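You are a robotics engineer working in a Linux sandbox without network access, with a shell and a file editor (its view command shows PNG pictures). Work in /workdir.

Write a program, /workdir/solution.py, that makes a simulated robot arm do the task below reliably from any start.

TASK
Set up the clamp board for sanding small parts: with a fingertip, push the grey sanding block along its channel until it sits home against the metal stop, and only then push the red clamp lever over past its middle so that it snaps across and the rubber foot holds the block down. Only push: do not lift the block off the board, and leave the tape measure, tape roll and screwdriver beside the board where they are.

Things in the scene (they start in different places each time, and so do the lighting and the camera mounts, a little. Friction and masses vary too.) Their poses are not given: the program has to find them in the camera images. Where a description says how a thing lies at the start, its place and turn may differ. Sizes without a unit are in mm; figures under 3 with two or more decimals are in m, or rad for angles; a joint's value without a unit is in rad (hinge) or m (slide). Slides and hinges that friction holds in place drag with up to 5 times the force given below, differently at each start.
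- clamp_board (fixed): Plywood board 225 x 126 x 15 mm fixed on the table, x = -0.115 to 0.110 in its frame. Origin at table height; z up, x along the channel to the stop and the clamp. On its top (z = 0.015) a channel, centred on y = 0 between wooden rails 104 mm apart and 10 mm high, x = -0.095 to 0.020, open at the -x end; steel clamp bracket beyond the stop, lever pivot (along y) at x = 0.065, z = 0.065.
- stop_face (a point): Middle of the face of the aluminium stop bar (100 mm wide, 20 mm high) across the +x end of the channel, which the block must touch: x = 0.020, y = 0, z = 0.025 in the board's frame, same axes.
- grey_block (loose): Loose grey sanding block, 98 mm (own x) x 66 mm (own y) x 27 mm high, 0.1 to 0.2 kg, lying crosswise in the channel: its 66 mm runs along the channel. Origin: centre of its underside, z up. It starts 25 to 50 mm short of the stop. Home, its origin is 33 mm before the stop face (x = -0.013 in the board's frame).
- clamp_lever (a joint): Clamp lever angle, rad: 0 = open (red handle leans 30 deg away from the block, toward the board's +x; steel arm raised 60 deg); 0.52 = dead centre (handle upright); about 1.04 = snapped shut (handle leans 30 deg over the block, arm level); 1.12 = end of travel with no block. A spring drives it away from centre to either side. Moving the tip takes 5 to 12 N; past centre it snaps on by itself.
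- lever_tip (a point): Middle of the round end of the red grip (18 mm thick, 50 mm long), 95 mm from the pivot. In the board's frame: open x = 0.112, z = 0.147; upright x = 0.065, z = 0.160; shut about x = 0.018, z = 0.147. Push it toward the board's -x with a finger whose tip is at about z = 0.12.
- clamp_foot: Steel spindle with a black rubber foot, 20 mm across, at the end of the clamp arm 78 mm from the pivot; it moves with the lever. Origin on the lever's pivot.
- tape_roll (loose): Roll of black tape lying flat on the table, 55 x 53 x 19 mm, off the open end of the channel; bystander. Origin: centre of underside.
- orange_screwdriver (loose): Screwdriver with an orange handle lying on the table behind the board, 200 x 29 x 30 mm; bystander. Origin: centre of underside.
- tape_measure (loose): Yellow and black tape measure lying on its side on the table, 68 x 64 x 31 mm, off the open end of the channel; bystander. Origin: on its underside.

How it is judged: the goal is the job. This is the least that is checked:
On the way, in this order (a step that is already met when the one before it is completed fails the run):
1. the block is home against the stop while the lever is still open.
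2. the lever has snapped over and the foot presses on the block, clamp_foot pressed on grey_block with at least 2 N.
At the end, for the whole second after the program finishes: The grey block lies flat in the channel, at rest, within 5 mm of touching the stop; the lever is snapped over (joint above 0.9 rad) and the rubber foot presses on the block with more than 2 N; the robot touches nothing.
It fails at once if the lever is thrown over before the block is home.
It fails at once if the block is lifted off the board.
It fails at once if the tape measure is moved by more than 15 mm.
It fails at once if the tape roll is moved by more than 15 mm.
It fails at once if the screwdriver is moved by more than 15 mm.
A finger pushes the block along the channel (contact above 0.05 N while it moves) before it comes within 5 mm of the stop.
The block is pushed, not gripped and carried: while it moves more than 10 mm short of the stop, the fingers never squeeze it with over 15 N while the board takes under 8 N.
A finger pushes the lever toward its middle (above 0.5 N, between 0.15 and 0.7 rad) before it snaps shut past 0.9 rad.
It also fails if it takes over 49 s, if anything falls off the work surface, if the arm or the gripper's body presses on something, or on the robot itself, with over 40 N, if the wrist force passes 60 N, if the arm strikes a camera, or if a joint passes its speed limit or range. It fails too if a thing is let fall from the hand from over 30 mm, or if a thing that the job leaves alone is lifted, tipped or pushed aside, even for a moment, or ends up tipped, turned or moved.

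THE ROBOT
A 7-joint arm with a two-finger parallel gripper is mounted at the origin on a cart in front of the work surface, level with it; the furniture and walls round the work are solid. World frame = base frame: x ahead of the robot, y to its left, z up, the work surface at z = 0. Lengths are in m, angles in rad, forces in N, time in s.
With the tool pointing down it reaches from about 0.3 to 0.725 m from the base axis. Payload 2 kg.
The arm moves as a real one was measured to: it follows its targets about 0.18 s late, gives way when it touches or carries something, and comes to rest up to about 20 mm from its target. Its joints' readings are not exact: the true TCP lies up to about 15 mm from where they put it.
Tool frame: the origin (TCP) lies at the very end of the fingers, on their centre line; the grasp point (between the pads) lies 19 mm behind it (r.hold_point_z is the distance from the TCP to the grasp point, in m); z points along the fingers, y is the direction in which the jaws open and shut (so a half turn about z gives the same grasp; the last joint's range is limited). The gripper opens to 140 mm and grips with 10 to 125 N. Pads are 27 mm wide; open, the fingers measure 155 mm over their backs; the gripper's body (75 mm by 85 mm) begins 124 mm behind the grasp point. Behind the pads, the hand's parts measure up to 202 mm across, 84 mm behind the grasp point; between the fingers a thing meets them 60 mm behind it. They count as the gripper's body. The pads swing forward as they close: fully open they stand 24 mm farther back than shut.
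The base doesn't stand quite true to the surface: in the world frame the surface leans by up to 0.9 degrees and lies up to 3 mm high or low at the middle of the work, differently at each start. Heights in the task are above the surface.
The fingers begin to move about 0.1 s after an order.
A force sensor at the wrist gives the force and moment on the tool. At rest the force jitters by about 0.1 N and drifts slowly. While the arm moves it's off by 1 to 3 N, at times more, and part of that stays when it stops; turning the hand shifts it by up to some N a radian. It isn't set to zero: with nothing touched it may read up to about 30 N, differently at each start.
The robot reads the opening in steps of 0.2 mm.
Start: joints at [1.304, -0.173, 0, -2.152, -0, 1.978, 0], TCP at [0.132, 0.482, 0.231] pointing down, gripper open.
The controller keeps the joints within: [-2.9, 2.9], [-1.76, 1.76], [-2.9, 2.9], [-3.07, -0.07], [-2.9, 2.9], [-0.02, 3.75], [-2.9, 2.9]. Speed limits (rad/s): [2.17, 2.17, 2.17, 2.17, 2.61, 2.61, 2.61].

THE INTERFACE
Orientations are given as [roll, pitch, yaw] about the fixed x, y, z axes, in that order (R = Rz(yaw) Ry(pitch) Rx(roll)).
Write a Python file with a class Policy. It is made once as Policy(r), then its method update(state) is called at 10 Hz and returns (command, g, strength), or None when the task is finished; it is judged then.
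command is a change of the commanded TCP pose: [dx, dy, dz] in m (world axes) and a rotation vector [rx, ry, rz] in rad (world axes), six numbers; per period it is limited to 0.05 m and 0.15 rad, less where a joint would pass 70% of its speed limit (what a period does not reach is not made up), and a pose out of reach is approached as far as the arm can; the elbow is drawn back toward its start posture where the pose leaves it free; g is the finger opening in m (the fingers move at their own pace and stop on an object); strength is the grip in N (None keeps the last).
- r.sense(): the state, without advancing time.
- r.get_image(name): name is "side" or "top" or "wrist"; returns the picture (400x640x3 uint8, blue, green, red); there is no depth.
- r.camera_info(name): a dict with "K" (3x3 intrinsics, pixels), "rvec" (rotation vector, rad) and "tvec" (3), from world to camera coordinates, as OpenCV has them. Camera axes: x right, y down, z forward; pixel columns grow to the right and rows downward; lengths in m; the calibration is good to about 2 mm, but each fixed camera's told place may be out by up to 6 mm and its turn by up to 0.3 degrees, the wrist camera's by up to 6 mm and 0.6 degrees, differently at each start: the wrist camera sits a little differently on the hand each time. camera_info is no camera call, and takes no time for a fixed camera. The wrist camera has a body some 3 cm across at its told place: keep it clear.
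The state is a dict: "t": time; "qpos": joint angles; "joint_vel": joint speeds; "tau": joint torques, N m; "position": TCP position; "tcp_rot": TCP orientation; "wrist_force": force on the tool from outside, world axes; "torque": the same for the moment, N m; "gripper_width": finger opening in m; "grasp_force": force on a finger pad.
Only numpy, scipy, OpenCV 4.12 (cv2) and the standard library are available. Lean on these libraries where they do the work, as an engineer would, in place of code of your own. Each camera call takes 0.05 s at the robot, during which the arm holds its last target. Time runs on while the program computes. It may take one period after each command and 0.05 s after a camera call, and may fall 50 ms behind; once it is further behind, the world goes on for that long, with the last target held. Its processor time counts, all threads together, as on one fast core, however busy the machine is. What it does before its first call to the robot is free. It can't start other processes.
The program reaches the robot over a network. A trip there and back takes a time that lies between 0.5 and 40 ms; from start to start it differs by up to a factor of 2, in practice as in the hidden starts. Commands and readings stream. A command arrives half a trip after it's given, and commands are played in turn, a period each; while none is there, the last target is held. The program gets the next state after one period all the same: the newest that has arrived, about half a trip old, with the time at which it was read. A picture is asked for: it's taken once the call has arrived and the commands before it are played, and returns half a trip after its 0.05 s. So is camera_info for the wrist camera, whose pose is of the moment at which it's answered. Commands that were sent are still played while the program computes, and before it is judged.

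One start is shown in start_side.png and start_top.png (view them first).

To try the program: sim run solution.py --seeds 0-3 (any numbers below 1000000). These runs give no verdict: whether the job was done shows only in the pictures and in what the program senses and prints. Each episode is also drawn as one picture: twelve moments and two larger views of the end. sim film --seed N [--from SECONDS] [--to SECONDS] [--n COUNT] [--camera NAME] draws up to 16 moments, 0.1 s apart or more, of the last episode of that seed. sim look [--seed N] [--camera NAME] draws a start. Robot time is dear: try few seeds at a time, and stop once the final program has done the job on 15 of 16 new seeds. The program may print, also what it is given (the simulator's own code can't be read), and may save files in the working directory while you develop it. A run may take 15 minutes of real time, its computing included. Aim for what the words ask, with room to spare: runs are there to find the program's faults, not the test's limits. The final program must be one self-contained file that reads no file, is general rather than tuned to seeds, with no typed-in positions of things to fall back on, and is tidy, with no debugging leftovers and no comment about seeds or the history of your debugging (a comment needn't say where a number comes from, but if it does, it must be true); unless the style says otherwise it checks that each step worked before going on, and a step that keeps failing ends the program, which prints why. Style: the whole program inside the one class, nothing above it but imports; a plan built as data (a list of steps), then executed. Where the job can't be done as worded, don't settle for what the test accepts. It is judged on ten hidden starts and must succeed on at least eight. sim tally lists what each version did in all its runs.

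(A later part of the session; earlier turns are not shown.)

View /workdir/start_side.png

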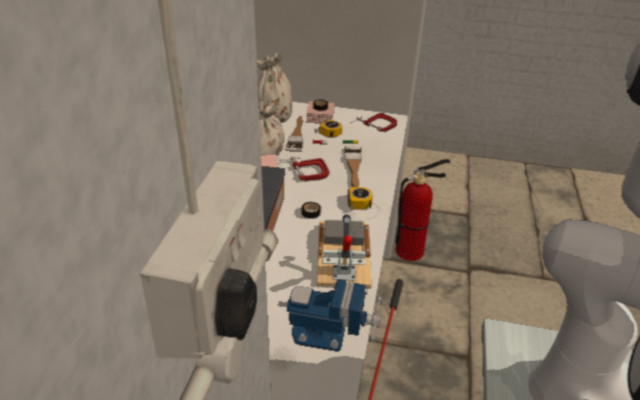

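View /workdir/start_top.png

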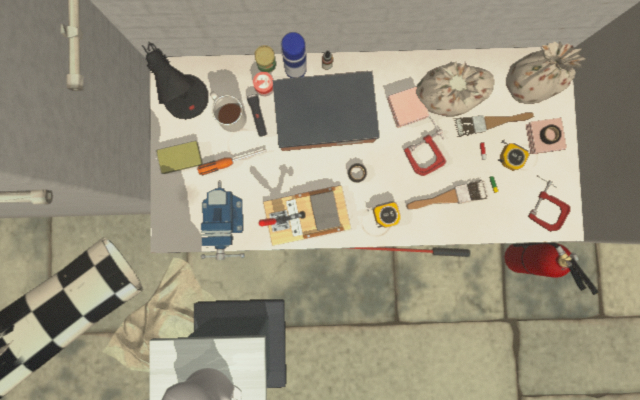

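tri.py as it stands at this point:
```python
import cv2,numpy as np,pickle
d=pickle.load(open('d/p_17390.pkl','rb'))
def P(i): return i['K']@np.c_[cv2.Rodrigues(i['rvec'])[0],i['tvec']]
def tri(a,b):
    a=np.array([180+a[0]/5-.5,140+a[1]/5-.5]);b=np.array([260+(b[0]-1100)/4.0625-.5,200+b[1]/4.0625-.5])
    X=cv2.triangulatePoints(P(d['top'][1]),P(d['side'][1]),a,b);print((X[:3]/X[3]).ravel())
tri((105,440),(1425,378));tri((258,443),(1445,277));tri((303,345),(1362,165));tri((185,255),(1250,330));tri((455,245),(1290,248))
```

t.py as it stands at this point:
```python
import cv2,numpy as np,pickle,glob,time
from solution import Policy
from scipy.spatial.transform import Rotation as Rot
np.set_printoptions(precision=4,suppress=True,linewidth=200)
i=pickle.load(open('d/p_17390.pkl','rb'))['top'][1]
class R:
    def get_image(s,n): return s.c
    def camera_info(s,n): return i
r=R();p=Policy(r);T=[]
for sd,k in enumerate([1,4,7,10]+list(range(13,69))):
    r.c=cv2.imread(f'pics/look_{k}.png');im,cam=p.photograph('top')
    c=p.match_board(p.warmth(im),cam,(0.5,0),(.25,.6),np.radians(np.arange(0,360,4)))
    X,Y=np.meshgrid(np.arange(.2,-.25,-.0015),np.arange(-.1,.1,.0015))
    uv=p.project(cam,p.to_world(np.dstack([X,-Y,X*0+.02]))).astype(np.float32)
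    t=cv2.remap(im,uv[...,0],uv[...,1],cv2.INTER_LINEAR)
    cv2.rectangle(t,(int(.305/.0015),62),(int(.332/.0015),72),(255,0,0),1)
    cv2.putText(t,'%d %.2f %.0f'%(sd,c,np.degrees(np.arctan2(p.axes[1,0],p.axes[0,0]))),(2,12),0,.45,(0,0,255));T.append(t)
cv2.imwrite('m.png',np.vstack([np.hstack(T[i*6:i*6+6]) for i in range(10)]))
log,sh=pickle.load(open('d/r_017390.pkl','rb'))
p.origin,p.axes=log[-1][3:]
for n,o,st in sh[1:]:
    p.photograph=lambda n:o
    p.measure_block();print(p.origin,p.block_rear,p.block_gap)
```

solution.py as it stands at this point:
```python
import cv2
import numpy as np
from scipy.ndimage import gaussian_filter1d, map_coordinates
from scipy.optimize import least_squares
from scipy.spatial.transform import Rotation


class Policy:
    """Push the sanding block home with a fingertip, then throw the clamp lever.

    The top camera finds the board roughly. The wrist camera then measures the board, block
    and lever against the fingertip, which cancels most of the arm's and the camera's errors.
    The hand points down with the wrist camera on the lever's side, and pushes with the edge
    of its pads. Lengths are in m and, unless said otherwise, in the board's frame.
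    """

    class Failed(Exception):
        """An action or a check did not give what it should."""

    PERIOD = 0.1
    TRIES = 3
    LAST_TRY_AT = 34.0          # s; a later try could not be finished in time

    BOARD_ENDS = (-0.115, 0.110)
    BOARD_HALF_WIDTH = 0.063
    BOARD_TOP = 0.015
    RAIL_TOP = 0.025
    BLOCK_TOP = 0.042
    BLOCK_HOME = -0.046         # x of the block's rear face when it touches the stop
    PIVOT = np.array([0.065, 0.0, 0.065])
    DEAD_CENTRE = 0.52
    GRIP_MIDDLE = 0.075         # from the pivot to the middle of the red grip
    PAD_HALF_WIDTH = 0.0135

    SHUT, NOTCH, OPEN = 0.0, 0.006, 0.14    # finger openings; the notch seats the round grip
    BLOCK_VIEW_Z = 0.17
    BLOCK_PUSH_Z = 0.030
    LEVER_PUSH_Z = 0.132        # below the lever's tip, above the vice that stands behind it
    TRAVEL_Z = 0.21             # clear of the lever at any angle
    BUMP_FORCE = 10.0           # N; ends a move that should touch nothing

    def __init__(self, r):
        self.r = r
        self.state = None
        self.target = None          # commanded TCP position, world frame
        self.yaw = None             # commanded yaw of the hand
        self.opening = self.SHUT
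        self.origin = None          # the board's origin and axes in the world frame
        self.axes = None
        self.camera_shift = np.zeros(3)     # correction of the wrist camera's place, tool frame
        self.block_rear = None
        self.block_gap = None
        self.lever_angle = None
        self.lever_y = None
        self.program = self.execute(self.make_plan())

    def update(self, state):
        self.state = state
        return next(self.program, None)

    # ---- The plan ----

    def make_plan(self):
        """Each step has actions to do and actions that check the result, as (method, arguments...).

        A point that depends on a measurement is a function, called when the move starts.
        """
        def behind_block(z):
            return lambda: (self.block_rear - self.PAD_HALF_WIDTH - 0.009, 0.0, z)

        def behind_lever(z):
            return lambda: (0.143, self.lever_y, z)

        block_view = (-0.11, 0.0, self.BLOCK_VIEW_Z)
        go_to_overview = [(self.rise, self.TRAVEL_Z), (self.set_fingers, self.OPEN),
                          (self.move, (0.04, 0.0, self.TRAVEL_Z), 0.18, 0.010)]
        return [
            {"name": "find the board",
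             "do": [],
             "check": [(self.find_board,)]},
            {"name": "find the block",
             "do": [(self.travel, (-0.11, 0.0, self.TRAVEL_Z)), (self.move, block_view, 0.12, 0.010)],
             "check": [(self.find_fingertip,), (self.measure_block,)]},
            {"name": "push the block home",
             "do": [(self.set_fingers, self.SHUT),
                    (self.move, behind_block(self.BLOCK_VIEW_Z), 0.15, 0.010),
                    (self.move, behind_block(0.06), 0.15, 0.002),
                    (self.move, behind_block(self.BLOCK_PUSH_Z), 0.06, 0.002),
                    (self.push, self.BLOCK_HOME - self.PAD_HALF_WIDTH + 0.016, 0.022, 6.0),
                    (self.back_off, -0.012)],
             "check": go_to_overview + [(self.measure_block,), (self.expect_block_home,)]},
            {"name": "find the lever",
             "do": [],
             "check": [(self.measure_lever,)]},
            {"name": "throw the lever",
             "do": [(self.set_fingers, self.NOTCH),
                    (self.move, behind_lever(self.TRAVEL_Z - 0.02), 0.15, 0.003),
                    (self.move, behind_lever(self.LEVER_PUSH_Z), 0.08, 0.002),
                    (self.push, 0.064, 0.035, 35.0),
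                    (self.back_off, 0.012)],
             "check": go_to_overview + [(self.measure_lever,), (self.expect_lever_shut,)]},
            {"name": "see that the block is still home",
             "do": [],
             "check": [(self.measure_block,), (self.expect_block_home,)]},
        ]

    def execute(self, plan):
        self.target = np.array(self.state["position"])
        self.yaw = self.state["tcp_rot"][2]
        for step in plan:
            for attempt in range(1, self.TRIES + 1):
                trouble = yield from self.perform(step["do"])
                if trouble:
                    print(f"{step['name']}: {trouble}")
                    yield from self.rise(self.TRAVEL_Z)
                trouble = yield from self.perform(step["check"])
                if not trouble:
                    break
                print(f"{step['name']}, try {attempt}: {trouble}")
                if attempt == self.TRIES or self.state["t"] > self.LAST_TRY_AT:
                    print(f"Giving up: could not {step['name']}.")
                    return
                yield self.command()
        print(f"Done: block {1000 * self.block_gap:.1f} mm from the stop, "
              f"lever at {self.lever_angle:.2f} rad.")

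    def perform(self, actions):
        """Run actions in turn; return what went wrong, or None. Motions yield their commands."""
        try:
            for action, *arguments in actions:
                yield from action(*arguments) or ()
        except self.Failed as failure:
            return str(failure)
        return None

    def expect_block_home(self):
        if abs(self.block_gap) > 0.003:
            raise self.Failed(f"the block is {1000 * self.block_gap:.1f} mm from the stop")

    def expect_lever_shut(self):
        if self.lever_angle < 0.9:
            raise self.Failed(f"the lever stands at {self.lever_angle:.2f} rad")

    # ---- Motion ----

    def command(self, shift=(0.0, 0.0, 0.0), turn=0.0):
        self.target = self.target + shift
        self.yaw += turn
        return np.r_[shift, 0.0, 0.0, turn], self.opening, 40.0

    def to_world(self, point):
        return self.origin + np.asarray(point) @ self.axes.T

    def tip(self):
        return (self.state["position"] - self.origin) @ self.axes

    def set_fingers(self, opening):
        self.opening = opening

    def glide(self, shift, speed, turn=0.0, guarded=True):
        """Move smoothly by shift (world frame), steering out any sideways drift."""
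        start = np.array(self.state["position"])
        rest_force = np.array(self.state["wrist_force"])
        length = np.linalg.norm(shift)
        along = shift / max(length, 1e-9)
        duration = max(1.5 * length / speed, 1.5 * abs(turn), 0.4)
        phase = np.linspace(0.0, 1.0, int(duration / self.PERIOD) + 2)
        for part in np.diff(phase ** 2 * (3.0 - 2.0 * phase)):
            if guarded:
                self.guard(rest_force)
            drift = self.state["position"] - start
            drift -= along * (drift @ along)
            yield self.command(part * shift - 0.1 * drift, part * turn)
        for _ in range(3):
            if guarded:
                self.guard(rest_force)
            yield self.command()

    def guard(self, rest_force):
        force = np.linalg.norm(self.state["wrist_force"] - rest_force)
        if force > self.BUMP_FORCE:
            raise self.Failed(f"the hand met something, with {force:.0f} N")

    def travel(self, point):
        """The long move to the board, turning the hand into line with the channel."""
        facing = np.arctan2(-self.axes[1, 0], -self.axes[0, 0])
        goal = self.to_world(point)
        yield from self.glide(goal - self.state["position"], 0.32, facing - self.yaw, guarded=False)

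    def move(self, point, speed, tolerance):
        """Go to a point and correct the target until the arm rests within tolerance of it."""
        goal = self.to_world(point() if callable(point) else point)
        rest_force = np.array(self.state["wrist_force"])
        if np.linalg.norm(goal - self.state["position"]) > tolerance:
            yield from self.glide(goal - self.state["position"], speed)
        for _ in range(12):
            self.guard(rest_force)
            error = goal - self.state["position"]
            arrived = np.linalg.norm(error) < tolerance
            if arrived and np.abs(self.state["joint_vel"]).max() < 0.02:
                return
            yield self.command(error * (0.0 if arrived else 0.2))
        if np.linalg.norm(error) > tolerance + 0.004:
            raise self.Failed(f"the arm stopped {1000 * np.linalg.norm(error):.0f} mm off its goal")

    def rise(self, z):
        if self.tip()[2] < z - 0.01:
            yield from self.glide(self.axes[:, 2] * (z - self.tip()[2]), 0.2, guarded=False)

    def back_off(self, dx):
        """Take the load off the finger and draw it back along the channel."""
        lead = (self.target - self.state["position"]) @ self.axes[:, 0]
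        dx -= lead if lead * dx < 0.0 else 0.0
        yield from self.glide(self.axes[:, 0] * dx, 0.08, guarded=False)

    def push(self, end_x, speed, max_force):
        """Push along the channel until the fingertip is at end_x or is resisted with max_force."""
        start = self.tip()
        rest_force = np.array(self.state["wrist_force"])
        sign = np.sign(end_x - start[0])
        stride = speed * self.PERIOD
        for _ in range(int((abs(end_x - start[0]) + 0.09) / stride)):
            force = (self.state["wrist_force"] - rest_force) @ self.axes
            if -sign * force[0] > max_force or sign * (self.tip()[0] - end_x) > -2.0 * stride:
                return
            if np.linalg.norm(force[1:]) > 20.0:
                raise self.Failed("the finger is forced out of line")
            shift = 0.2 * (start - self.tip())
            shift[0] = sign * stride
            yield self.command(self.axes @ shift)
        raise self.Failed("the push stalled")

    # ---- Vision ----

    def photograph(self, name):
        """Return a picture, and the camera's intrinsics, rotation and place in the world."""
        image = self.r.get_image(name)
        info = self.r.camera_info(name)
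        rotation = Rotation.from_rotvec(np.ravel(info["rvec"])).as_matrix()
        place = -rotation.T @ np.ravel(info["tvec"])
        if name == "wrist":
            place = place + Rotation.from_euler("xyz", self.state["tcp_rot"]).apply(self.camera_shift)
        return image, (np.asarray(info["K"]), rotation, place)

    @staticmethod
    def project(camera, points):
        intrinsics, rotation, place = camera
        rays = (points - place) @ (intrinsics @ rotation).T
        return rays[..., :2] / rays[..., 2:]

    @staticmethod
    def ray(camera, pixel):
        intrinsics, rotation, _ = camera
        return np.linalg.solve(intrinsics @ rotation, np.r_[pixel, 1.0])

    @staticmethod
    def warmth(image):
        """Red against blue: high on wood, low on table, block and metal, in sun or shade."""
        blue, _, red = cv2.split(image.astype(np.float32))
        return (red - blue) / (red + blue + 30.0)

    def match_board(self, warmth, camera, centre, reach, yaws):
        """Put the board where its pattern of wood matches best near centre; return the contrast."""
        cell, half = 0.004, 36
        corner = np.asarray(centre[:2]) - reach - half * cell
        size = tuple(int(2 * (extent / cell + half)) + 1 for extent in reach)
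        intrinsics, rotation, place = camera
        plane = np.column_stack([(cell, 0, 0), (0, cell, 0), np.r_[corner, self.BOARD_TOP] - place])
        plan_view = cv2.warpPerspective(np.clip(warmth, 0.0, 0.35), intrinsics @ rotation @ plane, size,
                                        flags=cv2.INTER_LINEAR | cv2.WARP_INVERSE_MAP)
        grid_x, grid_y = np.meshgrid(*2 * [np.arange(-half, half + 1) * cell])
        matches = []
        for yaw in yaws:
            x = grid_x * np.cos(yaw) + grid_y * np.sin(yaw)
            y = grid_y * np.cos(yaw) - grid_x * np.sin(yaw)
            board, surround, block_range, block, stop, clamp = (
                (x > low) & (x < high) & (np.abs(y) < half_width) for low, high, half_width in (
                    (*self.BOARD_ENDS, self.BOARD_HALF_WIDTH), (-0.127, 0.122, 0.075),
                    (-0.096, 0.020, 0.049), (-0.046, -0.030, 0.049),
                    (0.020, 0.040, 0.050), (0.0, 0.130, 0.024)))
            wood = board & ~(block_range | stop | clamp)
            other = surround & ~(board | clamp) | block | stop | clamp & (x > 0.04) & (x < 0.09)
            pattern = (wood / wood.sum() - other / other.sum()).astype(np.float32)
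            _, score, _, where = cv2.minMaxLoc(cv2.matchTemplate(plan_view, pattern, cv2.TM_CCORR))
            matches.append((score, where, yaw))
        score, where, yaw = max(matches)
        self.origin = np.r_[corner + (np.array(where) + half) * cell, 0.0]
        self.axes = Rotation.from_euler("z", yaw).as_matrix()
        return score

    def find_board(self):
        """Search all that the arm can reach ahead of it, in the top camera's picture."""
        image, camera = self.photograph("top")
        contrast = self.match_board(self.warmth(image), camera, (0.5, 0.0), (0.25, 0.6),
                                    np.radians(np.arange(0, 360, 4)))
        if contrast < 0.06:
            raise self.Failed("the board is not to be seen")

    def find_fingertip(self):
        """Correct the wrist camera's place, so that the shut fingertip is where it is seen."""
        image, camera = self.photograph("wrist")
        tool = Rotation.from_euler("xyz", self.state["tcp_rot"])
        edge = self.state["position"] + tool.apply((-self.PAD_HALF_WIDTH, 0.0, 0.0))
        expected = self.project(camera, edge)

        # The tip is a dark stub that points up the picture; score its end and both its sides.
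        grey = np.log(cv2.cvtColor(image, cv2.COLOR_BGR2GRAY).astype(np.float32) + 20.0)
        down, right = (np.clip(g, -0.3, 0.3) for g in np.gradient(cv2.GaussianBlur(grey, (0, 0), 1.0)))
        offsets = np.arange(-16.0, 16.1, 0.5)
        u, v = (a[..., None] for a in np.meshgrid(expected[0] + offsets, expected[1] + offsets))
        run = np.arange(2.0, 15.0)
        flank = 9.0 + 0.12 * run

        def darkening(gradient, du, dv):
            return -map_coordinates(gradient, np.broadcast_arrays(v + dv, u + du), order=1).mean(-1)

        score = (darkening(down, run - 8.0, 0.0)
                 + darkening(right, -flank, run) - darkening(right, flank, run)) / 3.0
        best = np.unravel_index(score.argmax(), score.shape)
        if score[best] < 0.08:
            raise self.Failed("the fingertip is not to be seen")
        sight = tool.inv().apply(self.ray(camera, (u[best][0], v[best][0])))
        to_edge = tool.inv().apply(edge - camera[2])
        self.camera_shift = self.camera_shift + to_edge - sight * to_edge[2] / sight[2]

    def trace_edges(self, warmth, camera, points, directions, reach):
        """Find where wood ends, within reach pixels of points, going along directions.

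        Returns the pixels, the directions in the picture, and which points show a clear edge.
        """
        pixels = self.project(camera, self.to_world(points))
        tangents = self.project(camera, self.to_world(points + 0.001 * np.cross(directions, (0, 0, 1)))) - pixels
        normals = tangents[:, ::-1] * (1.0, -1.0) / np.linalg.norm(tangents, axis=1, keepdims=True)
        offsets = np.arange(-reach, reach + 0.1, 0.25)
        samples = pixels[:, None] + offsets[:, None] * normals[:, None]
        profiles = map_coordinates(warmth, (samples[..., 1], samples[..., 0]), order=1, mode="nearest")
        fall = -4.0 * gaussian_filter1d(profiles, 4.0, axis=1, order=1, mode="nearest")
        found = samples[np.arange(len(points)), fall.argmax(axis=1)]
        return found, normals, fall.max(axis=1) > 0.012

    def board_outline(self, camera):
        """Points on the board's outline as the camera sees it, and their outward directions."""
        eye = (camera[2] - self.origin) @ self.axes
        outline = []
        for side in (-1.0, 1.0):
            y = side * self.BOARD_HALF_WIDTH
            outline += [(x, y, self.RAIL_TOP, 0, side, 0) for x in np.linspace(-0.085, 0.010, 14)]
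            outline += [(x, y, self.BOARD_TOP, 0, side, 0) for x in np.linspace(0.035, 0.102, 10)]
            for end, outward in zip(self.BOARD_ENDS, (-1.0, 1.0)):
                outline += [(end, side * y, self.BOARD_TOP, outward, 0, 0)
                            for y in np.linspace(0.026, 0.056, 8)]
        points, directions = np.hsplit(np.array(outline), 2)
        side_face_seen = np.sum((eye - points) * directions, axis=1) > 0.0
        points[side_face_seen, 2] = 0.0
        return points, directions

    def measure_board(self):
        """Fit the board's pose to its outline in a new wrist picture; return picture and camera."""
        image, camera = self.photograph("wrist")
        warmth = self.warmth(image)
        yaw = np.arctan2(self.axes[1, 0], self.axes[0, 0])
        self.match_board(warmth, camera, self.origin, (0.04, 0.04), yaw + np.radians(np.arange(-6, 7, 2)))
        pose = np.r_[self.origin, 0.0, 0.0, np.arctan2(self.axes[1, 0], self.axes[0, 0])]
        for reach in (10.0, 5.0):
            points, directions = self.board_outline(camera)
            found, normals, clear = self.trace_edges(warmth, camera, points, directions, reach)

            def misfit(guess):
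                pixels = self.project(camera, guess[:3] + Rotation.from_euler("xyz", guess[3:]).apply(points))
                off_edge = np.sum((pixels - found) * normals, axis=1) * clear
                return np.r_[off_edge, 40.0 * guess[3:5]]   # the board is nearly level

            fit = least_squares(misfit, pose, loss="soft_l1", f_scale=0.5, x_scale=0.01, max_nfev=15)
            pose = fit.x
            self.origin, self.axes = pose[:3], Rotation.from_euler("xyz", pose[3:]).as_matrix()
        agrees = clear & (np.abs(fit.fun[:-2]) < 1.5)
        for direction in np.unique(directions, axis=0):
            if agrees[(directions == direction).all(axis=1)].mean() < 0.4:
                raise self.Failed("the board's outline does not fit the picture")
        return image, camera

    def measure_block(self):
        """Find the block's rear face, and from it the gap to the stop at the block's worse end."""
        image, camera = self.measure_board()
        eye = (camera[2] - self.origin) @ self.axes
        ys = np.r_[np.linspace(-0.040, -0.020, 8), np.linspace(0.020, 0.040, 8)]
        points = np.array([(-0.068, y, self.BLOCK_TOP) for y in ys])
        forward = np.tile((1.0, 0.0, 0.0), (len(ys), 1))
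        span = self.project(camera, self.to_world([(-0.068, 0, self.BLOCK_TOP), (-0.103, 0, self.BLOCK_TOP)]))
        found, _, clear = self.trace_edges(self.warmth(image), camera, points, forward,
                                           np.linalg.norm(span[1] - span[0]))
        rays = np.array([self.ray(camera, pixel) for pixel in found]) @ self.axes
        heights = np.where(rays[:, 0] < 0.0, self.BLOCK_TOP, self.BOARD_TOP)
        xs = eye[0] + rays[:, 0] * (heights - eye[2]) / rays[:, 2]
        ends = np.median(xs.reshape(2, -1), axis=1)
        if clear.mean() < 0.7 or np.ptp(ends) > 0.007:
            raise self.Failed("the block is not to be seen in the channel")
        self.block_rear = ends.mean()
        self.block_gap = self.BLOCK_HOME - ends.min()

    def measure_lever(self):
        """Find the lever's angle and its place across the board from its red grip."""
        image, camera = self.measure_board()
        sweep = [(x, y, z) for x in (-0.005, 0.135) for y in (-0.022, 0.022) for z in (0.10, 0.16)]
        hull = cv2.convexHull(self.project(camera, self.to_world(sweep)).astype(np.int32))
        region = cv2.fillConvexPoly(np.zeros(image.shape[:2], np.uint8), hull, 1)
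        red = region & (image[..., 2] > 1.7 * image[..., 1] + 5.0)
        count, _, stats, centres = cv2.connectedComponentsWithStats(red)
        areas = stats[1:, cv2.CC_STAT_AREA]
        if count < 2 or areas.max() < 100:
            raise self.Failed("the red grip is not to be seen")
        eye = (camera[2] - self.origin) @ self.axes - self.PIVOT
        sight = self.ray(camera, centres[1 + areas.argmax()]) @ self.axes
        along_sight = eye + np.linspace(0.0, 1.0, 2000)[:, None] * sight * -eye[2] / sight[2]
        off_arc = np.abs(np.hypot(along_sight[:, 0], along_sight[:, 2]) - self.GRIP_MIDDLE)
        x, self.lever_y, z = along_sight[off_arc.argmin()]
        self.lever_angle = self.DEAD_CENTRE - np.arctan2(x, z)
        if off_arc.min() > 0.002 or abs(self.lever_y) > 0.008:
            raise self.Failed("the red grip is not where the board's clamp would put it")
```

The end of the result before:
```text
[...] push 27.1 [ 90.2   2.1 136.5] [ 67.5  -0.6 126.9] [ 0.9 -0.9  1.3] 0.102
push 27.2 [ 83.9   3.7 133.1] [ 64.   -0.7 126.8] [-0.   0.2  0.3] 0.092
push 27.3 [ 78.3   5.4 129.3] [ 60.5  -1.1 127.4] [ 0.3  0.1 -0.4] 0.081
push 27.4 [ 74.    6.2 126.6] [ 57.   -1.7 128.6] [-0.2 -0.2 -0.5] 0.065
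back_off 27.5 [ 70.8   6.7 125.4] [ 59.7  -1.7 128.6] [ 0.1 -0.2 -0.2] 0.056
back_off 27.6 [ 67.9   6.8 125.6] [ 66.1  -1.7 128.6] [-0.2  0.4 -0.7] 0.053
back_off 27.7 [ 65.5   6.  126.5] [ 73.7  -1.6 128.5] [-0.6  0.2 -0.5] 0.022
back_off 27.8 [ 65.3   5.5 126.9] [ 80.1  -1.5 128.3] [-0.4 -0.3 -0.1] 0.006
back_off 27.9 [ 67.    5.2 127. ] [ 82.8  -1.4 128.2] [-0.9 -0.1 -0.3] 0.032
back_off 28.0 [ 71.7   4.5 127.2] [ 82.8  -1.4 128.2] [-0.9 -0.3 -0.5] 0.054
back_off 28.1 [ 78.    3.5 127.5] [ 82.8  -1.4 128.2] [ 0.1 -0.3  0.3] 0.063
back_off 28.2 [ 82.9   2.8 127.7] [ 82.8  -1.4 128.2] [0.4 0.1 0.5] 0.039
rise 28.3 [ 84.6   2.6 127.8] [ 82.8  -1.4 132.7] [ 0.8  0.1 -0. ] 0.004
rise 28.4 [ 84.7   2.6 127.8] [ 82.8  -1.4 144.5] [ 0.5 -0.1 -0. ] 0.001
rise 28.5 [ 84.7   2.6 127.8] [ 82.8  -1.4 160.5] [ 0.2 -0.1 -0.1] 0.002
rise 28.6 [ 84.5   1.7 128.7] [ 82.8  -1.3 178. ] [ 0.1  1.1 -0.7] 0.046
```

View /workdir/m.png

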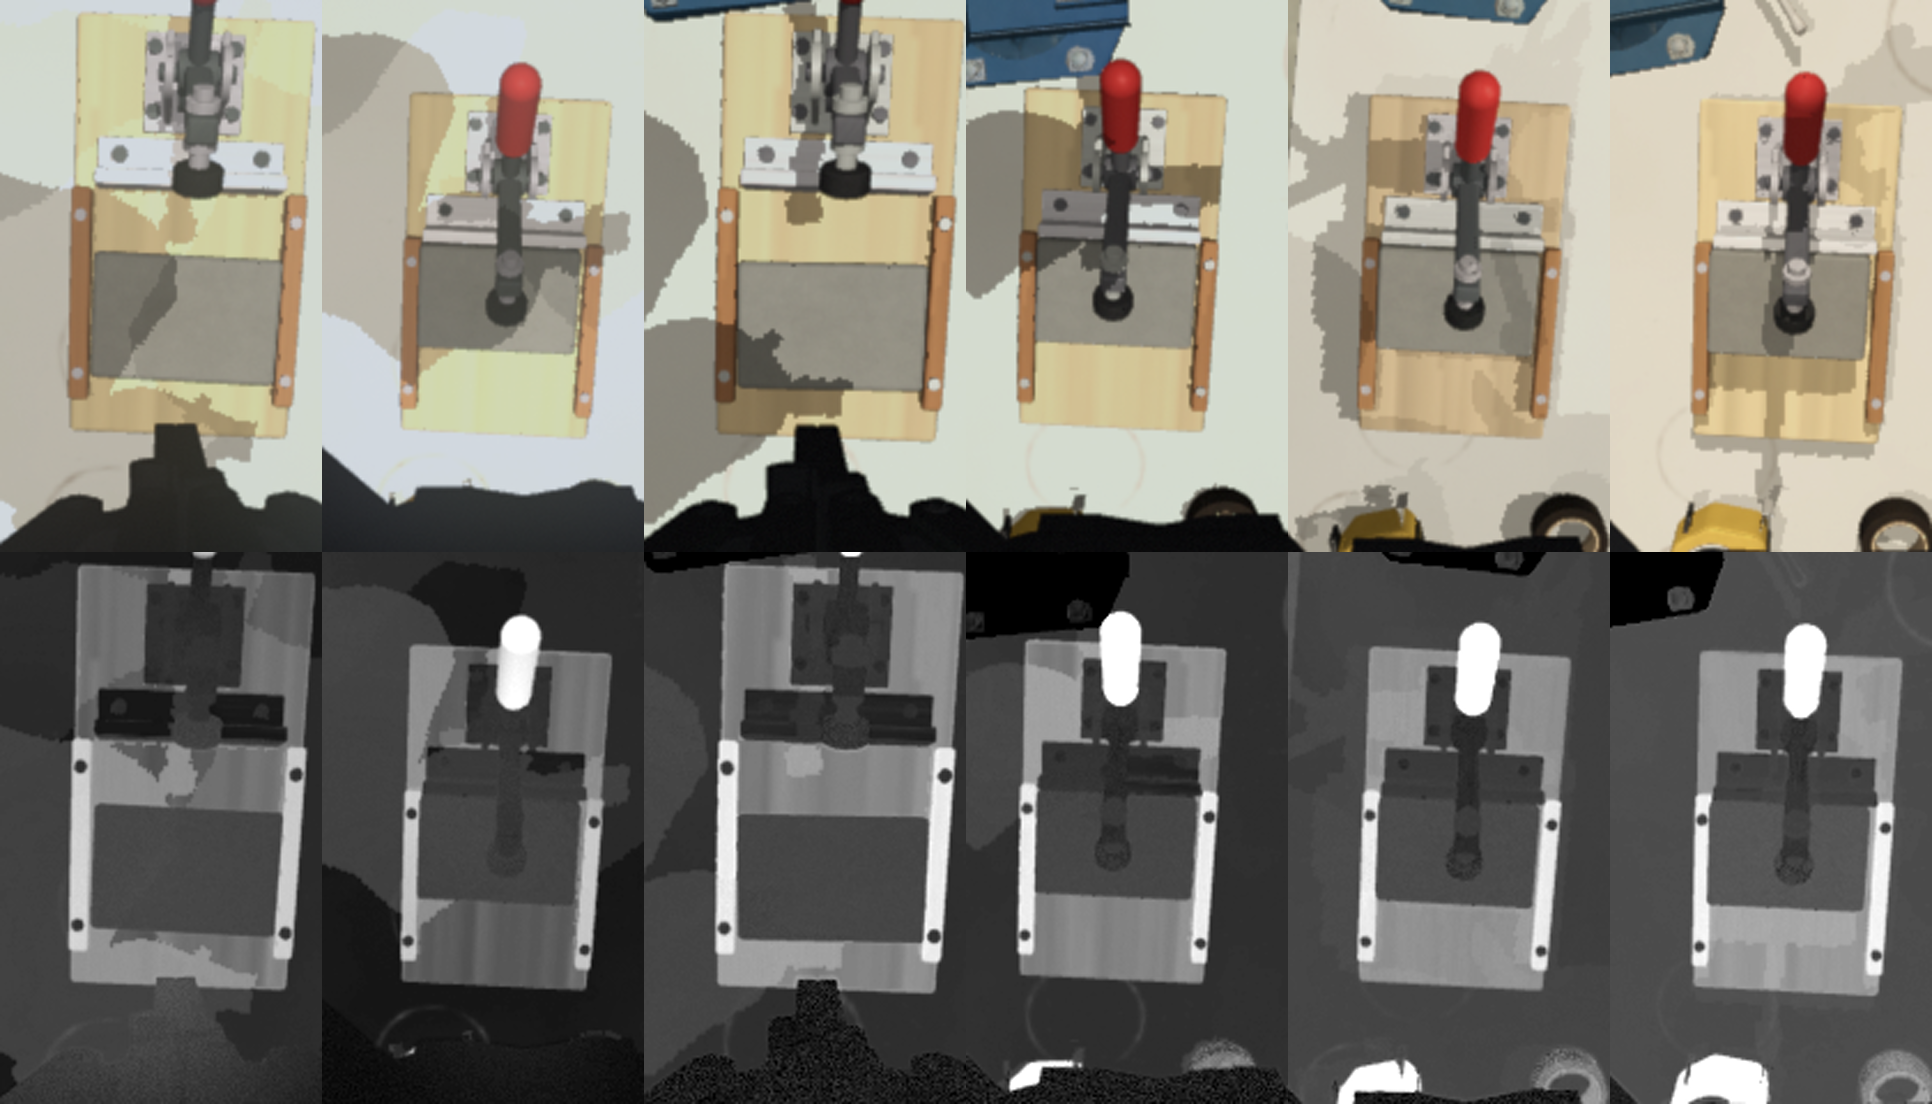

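```bash
cd /workdir; cat > t3.py <<'E'
import cv2,numpy as np,pickle,glob
from solution import Policy
from scipy.spatial.transform import Rotation as Rot
np.set_printoptions(precision=1,suppress=True,linewidth=200)
def sp(im): return cv2.split(im.astype(np.float32))
def f0(im): b,g,r=sp(im); return (r-b)/(r+b+30)
def f1(im): b,g,r=sp(im); return ((r+g)/2-b)/255
def f2(im): b,g,r=sp(im); return ((r+g)/2-b)/((r+g)/4+b/2+100)
for f in (f0,f1,f2):
  print(f.__name__)
  for fn in sorted(glob.glob('d/r_*')):
    log,sh=pickle.load(open(fn,'rb'));p=Policy(None);p.warmth=f
    te=p.trace_edges;rec=[]
    def tr(w,c,pt,d,re):
        o=te(w,c,pt,d,re)
        from scipy.ndimage import map_coordinates as mc
        g=lambda q:mc(w,(q[:,1],q[:,0]),order=1)
        rec.append(g(o[0]-2*o[1])-g(o[0]+2*o[1]));return o
    p.trace_edges=tr
    for n,o,st in (sh[2],sh[3],sh[-1]):
        p.origin,p.axes=log[-1][3:];p.photograph=lambda n:o
        try:p.measure_block();e=''
        except p.Failed as x:e=str(x);p.block_gap=np.nan
        print(fn[4:10],p.origin*1e3,Rot.from_matrix(p.axes).as_euler('xyz',degrees=True),'%.1f'%(p.block_gap*1e3),'board step %.3f block step %.3f'%(np.percentile(rec[-2],10),np.percentile(rec[-1],20)),e)
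E
python3 t3.py
```

```text
f0
007572 [ 529.  -238.7    5.4] [ 4.2  1.1 82.1] 37.8 board step 0.143 block step 0.100 
007572 [ 532.9 -240.1    6.1] [ 0.5  2.5 82.2] 0.6 board step 0.136 block step 0.099 
007572 [ 533.  -239.7    6.9] [ 0.8  2.4 82.2] 0.3 board step 0.132 block step 0.099 
010126 [ 506.3 -276.2    0.6] [ 0.7  0.7 93.9] 34.2 board step 0.121 block step 0.122 
010126 [ 509.2 -276.6    2.7] [ 0.6  1.  93.8] -0.5 board step 0.121 block step 0.118 
010126 [ 509.6 -276.5    3.2] [ 0.8  1.  93.8] -0.3 board step 0.122 block step 0.119 
017390 [ 510.8 -243.4   -0.1] [  0.9   0.9 103.1] 41.7 board step 0.110 block step 0.087 
017390 [ 510.7 -243.6    0.4] [  0.9   0.9 103.1] -0.7 board step 0.106 block step 0.081 
017390 [ 511.1 -244.1   -0.4] [  0.9   1.  103.1] -0.5 board step 0.109 block step 0.086 
138458 [ 533.4 -325.    -2.4] [ 0.2  1.  78.4] 38.6 board step 0.115 block step 0.069 
138458 [ 536.7 -326.3    0.9] [ 0.4  2.  78.2] nan board step 0.113 block step 0.032 the block is not to be seen in the channel
138458 [ 537.  -326.6    0.7] [-0.   1.9 78.3] nan board step 0.111 block step 0.033 the block is not to be seen in the channel
159516 [ 565.7 -261.5    6. ] [-0.8  1.1 78.7] 33.1 board step 0.120 block step 0.133 
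159516 [ 568.1 -262.3   10.3] [-0.5  2.1 78.5] -0.2 board step 0.115 block step 0.132 
159516 [ 568.3 -262.3   10.4] [-0.9  2.1 78.6] -0.1 board step 0.113 block step 0.134 
f1
007572 [ 529.6 -239.1    3.4] [ 1.2  1.4 82.4] 38.4 board step 0.111 block step 0.125 
007572 [ 532.9 -240.7    5.5] [ 0.1  2.3 82.3] 0.3 board step 0.108 block step 0.149 
007572 [ 533.1 -240.1    6. ] [ 0.5  2.5 82.2] 0.7 board step 0.108 block step 0.150 
010126 [ 506.3 -276.     0.2] [ 0.8  1.  93.9] 35.2 board step 0.102 block step 0.131 
010126 [ 509.4 -276.9    2.1] [ 0.4  1.1 93.9] -0.0 board step 0.105 block step 0.127 
010126 [ 509.8 -276.7    2.7] [ 0.4  0.9 93.9] 0.0 board step 0.105 block step 0.131 
017390 [ 510.7 -243.3   -0.3] [  1.1   1.2 103.1] 42.3 board step 0.075 block step 0.143 
017390 [ 510.6 -243.4   -0. ] [  1.    1.  103.1] -0.3 board step 0.073 block step 0.097 
017390 [ 511.  -244.    -0.7] [  0.9   1.  103.1] -0.2 board step 0.070 block step 0.095 
138458 [ 533.5 -324.9   -2.6] [ 0.1  1.3 78.3] 35.0 board step 0.140 block step 0.096 
138458 [ 536.8 -326.5    0.3] [ 0.1  2.1 78.2] 0.0 board step 0.136 block step 0.086 
138458 [ 537.  -326.7    0.5] [ 0.   2.  78.3] -0.0 board step 0.138 block step 0.086 
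159516 [ 565.7 -261.2    5.7] [-0.8  1.4 78.8] 33.9 board step 0.129 block step 0.135 
159516 [ 568.1 -262.3    9.4] [-0.7  2.4 78.6] 0.7 board step 0.151 block step 0.130 
159516 [ 568.3 -262.2    9.6] [-0.9  2.3 78.7] 0.6 board step 0.150 block step 0.131 
f2
007572 [ 529.  -238.6    5.3] [ 4.3  1.2 82. ] 38.1 board step 0.154 block step 0.130 
007572 [ 532.9 -240.2    5.9] [ 0.3  2.5 82.2] 0.5 board step 0.141 block step 0.129 
007572 [ 533.1 -239.9    6.3] [ 0.5  2.5 82.2] 0.7 board step 0.142 block step 0.130 
010126 [ 506.3 -276.2    0.4] [ 0.8  0.8 93.8] 34.5 board step 0.132 block step 0.133 
010126 [ 509.2 -276.6    2.6] [ 0.7  1.1 93.8] -0.1 board step 0.133 block step 0.129 
010126 [ 509.7 -276.6    2.8] [ 0.4  1.  93.9] -0.3 board step 0.132 block step 0.130 
017390 [ 510.8 -243.4   -0.2] [  0.9   1.1 103.1] 42.0 board step 0.115 block step 0.116 
017390 [ 510.7 -243.5    0.2] [  0.9   0.8 103.1] -0.6 board step 0.110 block step 0.109 
017390 [ 511.1 -244.    -0.5] [  0.8   1.  103.1] -0.3 board step 0.110 block step 0.100 
138458 [ 533.5 -325.    -2.6] [ 0.2  1.2 78.4] 34.6 board step 0.143 block step 0.081 
138458 [ 536.8 -326.4    0.4] [ 0.1  2.  78.3] -0.4 board step 0.144 block step 0.066 
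138458 [ 537.  -326.7    0.6] [ 0.   1.9 78.3] -0.2 board step 0.144 block step 0.067 
159516 [ 565.7 -261.4    5.9] [-0.9  1.2 78.8] 33.4 board step 0.145 block step 0.145 
159516 [ 568.2 -262.3    9.8] [-0.6  2.3 78.6] 0.3 board step 0.141 block step 0.144 
159516 [ 568.3 -262.2   10. ] [-0.8  2.2 78.6] 0.3 board step 0.140 block step 0.146
```

```bash
cd /workdir; python3 - <<'E'
s=open('solution.py').read()
def rep(a,b,n=1):
    global s
    assert s.count(a)==n,a
    s=s.replace(a,b)
a=s.index("    @staticmethod\n    def warmth"); b=s.index("    def match_board")
s=s[:a]+'''    @staticmethod
    def yellowness(image):
        """High on wood, low on table, block and metal: as it is, and relative to the brightness."""
        blue, green, red = cv2.split(image.astype(np.float32))
        yellow = (red + green) / 2.0
        return (yellow - blue) / 255.0, (yellow - blue) / (yellow + blue + 30.0)

'''+s[b:]
rep("def match_board(self, warmth,","def match_board(self, image,")
rep('''        plan_view = cv2.warpPerspective(np.clip(warmth, 0.0, 0.35), intrinsics @ rotation @ plane, size,
''','''        _, relative = self.yellowness(image)
        plan_view = cv2.warpPerspective(np.clip(relative, 0.0, 0.3), intrinsics @ rotation @ plane, size,
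''')
rep('''self.match_board(self.warmth(image), camera, (0.5, 0.0), (0.25, 0.6),
                                    np.radians''','''self.match_board(image, camera, (0.5, 0.0), (0.25, 0.6), np.radians''')
rep("def trace_edges(self, warmth,","def trace_edges(self, image,")
rep('''        Returns the pixels, the''','''        Both kinds of yellowness fall there, which they seldom do at the edge of a shadow.
        Returns the pixels, the''')
rep('''        profiles = map_coordinates(warmth, (samples[..., 1], samples[..., 0]), order=1, mode="nearest")
        fall = -4.0 * gaussian_filter1d(profiles, 4.0, axis=1, order=1, mode="nearest")
''','''        profiles = [map_coordinates(kind, (samples[..., 1], samples[..., 0]), order=1, mode="nearest")
                    for kind in self.yellowness(image)]
        falls = -4.0 * gaussian_filter1d(profiles, 4.0, axis=2, order=1, mode="nearest")
        fall = np.sqrt(np.maximum(falls, 0.0).prod(axis=0))
''')
rep("fall.max(axis=1) > 0.012","fall.max(axis=1) > 0.007")
rep("        warmth = self.warmth(image)\n","")
rep("self.match_board(warmth,","self.match_board(image,")
rep("self.trace_edges(warmth,","self.trace_edges(image,")
rep("self.trace_edges(self.warmth(image),","self.trace_edges(image,")
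rep("for reach in (10.0, 5.0):","for reach in (12.0, 6.0):")
rep("return np.r_[off_edge, 40.0 * guess[3:5]]   # the board is nearly level","return np.r_[off_edge, np.tile(20.0 * guess[3:5], 12)]     # the board is nearly level")
rep("fit.fun[:-2]","fit.fun[:len(points)]")
# motion
rep('''            if arrived and np.abs(self.state["joint_vel"]).max() < 0.02:''','''            if arrived and self.speed < 0.008:''')
rep('''    def update(self, state):
''','''    def update(self, state):
        if self.state is not None:
            self.speed = np.linalg.norm(state["position"] - self.state["position"]) / self.PERIOD
''')
rep("        self.state = None\n","        self.state = None\n        self.speed = 0.0            # of the TCP, m/s\n")
rep('''            shift = 0.2 * (start - self.tip())
''','''            shift = 0.15 * (start - self.tip()) * (np.abs(force) < 2.5)    # steer, but not against contact
''')
rep("PAD_HALF_WIDTH + 0.016","PAD_HALF_WIDTH + 0.020")
rep("behind_block(0.06), 0.15, 0.002","behind_block(0.06), 0.15, 0.004")
rep("behind_block(self.BLOCK_PUSH_Z), 0.06, 0.002","behind_block(self.BLOCK_PUSH_Z), 0.06, 0.003")
rep("behind_lever(self.LEVER_PUSH_Z), 0.08, 0.002","behind_lever(self.LEVER_PUSH_Z), 0.08, 0.0025")
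open('solution.py','w').write(s)
E
cat > t3.py <<'E'
import cv2,numpy as np,pickle,glob,time
from solution import Policy
from scipy.spatial.transform import Rotation as Rot
np.set_printoptions(precision=1,suppress=True,linewidth=200)
rng=np.random.default_rng(0)
def shade(im):
    m=cv2.resize(rng.random((14,22)).astype(np.float32),(640,400),interpolation=cv2.INTER_CUBIC)>.5
    m=cv2.GaussianBlur(m.astype(np.float32),(0,0),.7)[...,None]
    k=rng.uniform(.5,.8)*(1+rng.uniform(-.08,.08)*np.array([-1,0,1]))
    return np.clip(im*(1-m+m*k)+rng.normal(0,2,im.shape),0,255).astype(np.uint8)
for fn in sorted(glob.glob('d/r_*')):
    log,sh=pickle.load(open(fn,'rb'));p=Policy(None)
    for n,o,st in (sh[2],sh[3],sh[-1]):
        res=[]
        for k in range(16):
            p.origin,p.axes=log[-1][3:];im=shade(o[0]) if k else o[0];p.photograph=lambda n:(im,o[1])
            if k:p.origin=p.origin+rng.uniform(-.02,.02,3)
            t=time.time()
            try:p.measure_block();res.append(np.r_[p.origin,p.block_gap]*1e3)
            except p.Failed as x:print('   ',x)
            if k==0:print(fn[4:10],p.origin*1e3,Rot.from_matrix(p.axes).as_euler('xyz',degrees=True),'%.1f'%(p.block_gap*1e3),round(time.time()-t,2),end=' ')
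        print('worst',np.abs(np.array(res)-res[0]).max(0))
i=pickle.load(open('d/p_17390.pkl','rb'))['top'][1]
class R:
    def get_image(s,n): return s.c
    def camera_info(s,n): return i
r=R();p=Policy(r);o=[]
for k in [1,4,7,10]+list(range(13,69)):
    r.c=cv2.imread(f'pics/look_{k}.png');im,cam=p.photograph('top')
    c=p.match_board(im,cam,(0.5,0),(.25,.6),np.radians(np.arange(0,360,4)));o.append([c*100,*p.origin[:2]*1e3,np.degrees(np.arctan2(p.axes[1,0],p.axes[0,0]))])
print(np.min(o,0),np.max(o,0))
E
python3 t3.py
```

```text
007572 [ 529.4 -239.1    3.9] [ 1.7  0.4 82.2] 37.6 0.12 worst [0.1 0.1 0.2 0.3]
007572 [ 533.  -240.3    6.5] [ 0.1  1.9 82.3] 0.2 0.07 worst [0.1 0.3 0.6 0.4]
007572 [ 533.1 -240.1    6.8] [ 0.3  1.7 82.3] -0.1 0.06 worst [0.1 0.3 0.4 0.7]
010126 [ 506.3 -276.3    0.2] [ 0.5  0.5 93.9] 34.4 0.06 worst [0.1 0.1 0.4 0.4]
010126 [ 509.3 -276.8    2.6] [ 0.3  0.7 93.9] -0.4 0.06 worst [0.1 0.2 0.3 0.4]
010126 [ 509.7 -276.7    3.1] [ 0.3  0.6 93.9] -0.5 0.05 worst [0.1 0.2 0.3 0.6]
017390 [ 510.9 -243.5   -0.3] [  0.6   0.5 103.1] 41.6 0.08 worst [0.1 0.1 0.4 0.3]
017390 [ 510.7 -243.6   -0.1] [  0.6   0.4 103.1] -0.8 0.07 worst [0.1 0.1 0.3 0.3]
017390 [ 511.2 -244.2   -0.9] [  0.5   0.4 103. ] -0.9 0.08 worst [0.1 0.1 0.5 0.4]
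138458 [ 533.4 -325.2   -2.9] [ 0.2  0.5 78.4] 34.3 0.06 worst [0.1 0.1 0.3 4. ]
138458 [ 536.8 -326.4    0.8] [ 0.1  1.4 78.3] -0.7 0.06     the block is not to be seen in the channel
worst [0.1 0.1 0.5 8.3]
138458 [ 537.  -326.7    0.9] [ 0.1  1.4 78.3] -0.5 0.06 worst [0.1 0.2 0.5 0.8]
159516 [ 565.6 -261.6    5.6] [-0.5  0.5 78.8] 32.9 0.08 worst [0.1 0.1 0.3 0.3]
159516 [ 568.  -262.2   10.6] [-0.2  1.5 78.5] -0.4 0.05 worst [0.1 0.1 0.3 0.3]
159516 [ 568.1 -262.2   10.5] [-0.2  1.6 78.5] -0.1 0.07 worst [0.1 0.1 0.5 0.4]
[  12.7  446.  -364.    76. ] [  17.8  554.  -212.   104. ]
```

```bash
cd /workdir; python3 - <<'E'
s=open('solution.py').read()
a=s.index("        pixels = self.project(camera, self.to_world(points))\n"); b=s.index("        falls =")
s=s[:a]+'''        pixels = self.project(camera, self.to_world(points))
        beside = points + 0.001 * np.cross(directions, (0, 0, 1))
        tangents = self.project(camera, self.to_world(beside)) - pixels
        tangents /= np.linalg.norm(tangents, axis=1, keepdims=True)
        normals = tangents[:, ::-1] * (1.0, -1.0)
        samples = pixels[:, None] + np.arange(-reach, reach + 0.1, 0.25)[:, None] * normals[:, None]
        strips = samples + np.arange(-5, 6)[:, None, None, None] * tangents[:, None]
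        profiles = [map_coordinates(kind, (strips[..., 1], strips[..., 0]), order=1, mode="nearest").mean(0)
                    for kind in self.yellowness(image)]
'''+s[b:]
s=s.replace("np.linspace(0.026, 0.056, 8)","np.linspace(0.028, 0.052, 8)").replace("np.linspace(0.035, 0.102, 10)","np.linspace(0.035, 0.098, 10)")
open('solution.py','w').write(s)
E
python3 t3.py; cat solution.py tail.txt > dbg.py; for s in 4 5 41; do sim run dbg.py --seeds $s; done
```

```text
007572 [ 529.4 -239.1    4.3] [ 1.9  0.5 82.2] 37.6 0.15 worst [0.2 0.2 0.4 0.1]
007572 [ 533.  -240.1    7. ] [ 0.2  1.7 82.2] -0.2 0.09 worst [0.1 0.4 0.5 0.5]
007572 [ 533.1 -239.9    7.2] [ 0.3  1.7 82.2] -0.0 0.09 worst [0.  0.3 0.4 0.5]
010126 [ 506.3 -276.2    0.2] [ 0.5  0.5 93.8] 34.4 0.11 worst [0.  0.1 0.3 0.3]
010126 [ 509.2 -276.7    2.8] [ 0.3  0.8 93.8] -0.4 0.08 worst [0.1 0.2 0.2 0.5]
010126 [ 509.7 -276.7    3.4] [ 0.3  0.5 93.9] -0.6 0.08 worst [0.1 0.2 0.2 0.3]
017390 [ 510.8 -243.5   -0.2] [  0.5   0.6 103.1] 41.6 0.09 worst [0.1 0.1 0.4 0.3]
017390 [ 510.7 -243.6    0. ] [  0.6   0.6 103.1] -0.7 0.11 worst [0.1 0.1 0.2 0.3]
017390 [ 511.1 -244.1   -0.7] [  0.6   0.6 103.1] -0.7 0.1 worst [0.1 0.1 0.3 0.3]
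138458 [ 533.4 -325.1   -2.8] [ 0.1  0.6 78.4] 34.3 0.1 worst [0.1 0.1 0.2 0.3]
138458 [ 536.8 -326.4    1.1] [ 0.1  1.4 78.3] -0.7 0.09 worst [0.  0.1 0.2 0.7]
138458 [ 537.  -326.6    1.1] [-0.   1.4 78.3] -0.5 0.1 worst [0.1 0.1 0.5 0.4]
159516 [ 565.6 -261.5    5.7] [-0.4  0.7 78.7] 33.0 0.09 worst [0.1 0.1 0.2 0.3]
159516 [ 568.1 -262.2   10.7] [-0.2  1.4 78.6] -0.2 0.11 worst [0.1 0.1 0.4 0.4]
159516 [ 568.2 -262.1   10.7] [-0.3  1.6 78.6] -0.1 0.1 worst [0.  0.1 0.2 0.4]
[  12.7  446.  -364.    76. ] [  17.8  554.  -212.   104. ]
seed 4: ran (27.46 s)
  peaks (forces smoothed over 0.04 s; joint_speed as a share of its limit): {'wrist_N': 15.16, 'joint_speed': 0.34}
  printed:
    5.9 find_fingertip [0.8 2.4 0. ]
    5.9 measure_block [ 532.9 -325.    -3. ] [ 0.2  0.6 78.4] rear -79.7 gap 34.1
    9.5 move [-102.1    0.4   31.2]
    12.9 push [-53.5  -0.   31.5] Fend [-6.5 -0.4 -1.5] Fmax [6.5 0.7 1.5]
    16.9 measure_block [ 536.4 -326.3    1. ] [ 0.1  1.4 78.3] rear -45.3 gap -0.5
    16.9 measure_lever [ 536.5 -326.3    1.3] [ 0.1  1.3 78.3] angle -0.01 y -0.1
    20.8 move [142.8   1.4 131.7]
    23.3 push [ 68.5   2.6 129. ] Fend [0.  0.  0.5] Fmax [10.4  5.3  9.8]
    26.0 measure_lever [ 536.7 -326.2    1.4] [ 0.2  1.4 78.3] angle 1.02 y 0.2
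    26.0 measure_block [ 536.7 -326.2    1.3] [ 0.1  1.4 78.3] rear -45.3 gap -0.5
    Done: block -0.5 mm from the stop, lever at 1.02 rad.
    log 138458
seed 4 drawn, picture: /workdir/pics/film_8_4.png
1 run
seed 5: ran (28.0 s, 0.05 s of it while the program computed)
  peaks (forces smoothed over 0.04 s; joint_speed as a share of its limit): {'wrist_N': 13.61, 'joint_speed': 0.32}
  printed:
    5.8 find_fingertip [3.7 4.  0. ]
    5.8 measure_block [ 549.3 -280.2   -4.1] [-0.1  0.1 83.6] rear -94.0 gap 48.7
    9.7 move [-116.6    0.5   31.1]
    13.6 push [-54.6   0.2  31.6] Fend [-6.2 -0.  -1.5] Fmax [6.2 0.6 1.5]
    17.5 measure_block [ 551.5 -281.4   -1.7] [-0.   0.5 83.5] rear -45.7 gap -0.2
    17.5 measure_lever [ 551.7 -281.4   -1.9] [-0.   0.6 83.5] angle -0.00 y 0.7
    21.4 move [142.9   2.2 131.8]
    23.9 push [ 68.3   3.3 129.9] Fend [ 0.2  0.4 -0.1] Fmax [9.6 5.8 8.1]
    26.5 measure_lever [ 551.9 -281.1   -1.7] [ 0.   0.6 83.5] angle 1.04 y 0.9
    26.5 measure_block [ 551.9 -281.1   -1.8] [-0.1  0.6 83.5] rear -45.8 gap -0.2
    Done: block -0.2 mm from the stop, lever at 1.04 rad.
    log 26726
seed 5 drawn, picture: /workdir/pics/film_9_5.png
1 run
seed 41: ran (26.62 s, 0.1 s of it while the program computed)
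  peaks (forces smoothed over 0.04 s; joint_speed as a share of its limit): {'wrist_N': 12.74, 'joint_speed': 0.32}
  printed:
    5.6 find_fingertip [0.  3.2 0. ]
    5.6 measure_block [ 498.2 -254.     3.8] [ 0.   0.8 99.4] rear -73.2 gap 27.4
    8.3 move [-94.8  -0.5  31.3]
    11.3 push [-54.5  -0.3  32.9] Fend [-6.4  0.4 -0.7] Fmax [6.4 0.5 0.9]
    15.4 measure_block [ 500.6 -254.8    8.7] [ 0.1  1.7 99.3] rear -44.9 gap -0.9
    15.4 measure_lever [ 500.7 -254.9    8.6] [ 0.   1.8 99.3] angle -0.02 y 0.9
    19.7 move [144.3   1.4 134. ]
    22.3 push [ 67.9   0.8 132.1] Fend [-0.2  0.  -0.5] Fmax [9.4 4.2 8.9]
    25.1 measure_lever [ 500.9 -254.6    8.8] [ 0.   1.8 99.3] angle 1.00 y 1.2
    25.1 measure_block [ 500.8 -254.7    8.9] [ 0.   1.8 99.3] rear -45.0 gap -0.7
    Done: block -0.7 mm from the stop, lever at 1.00 rad.
    log 54993
seed 41 drawn, picture: /workdir/pics/film_10_41.png
1 run
```

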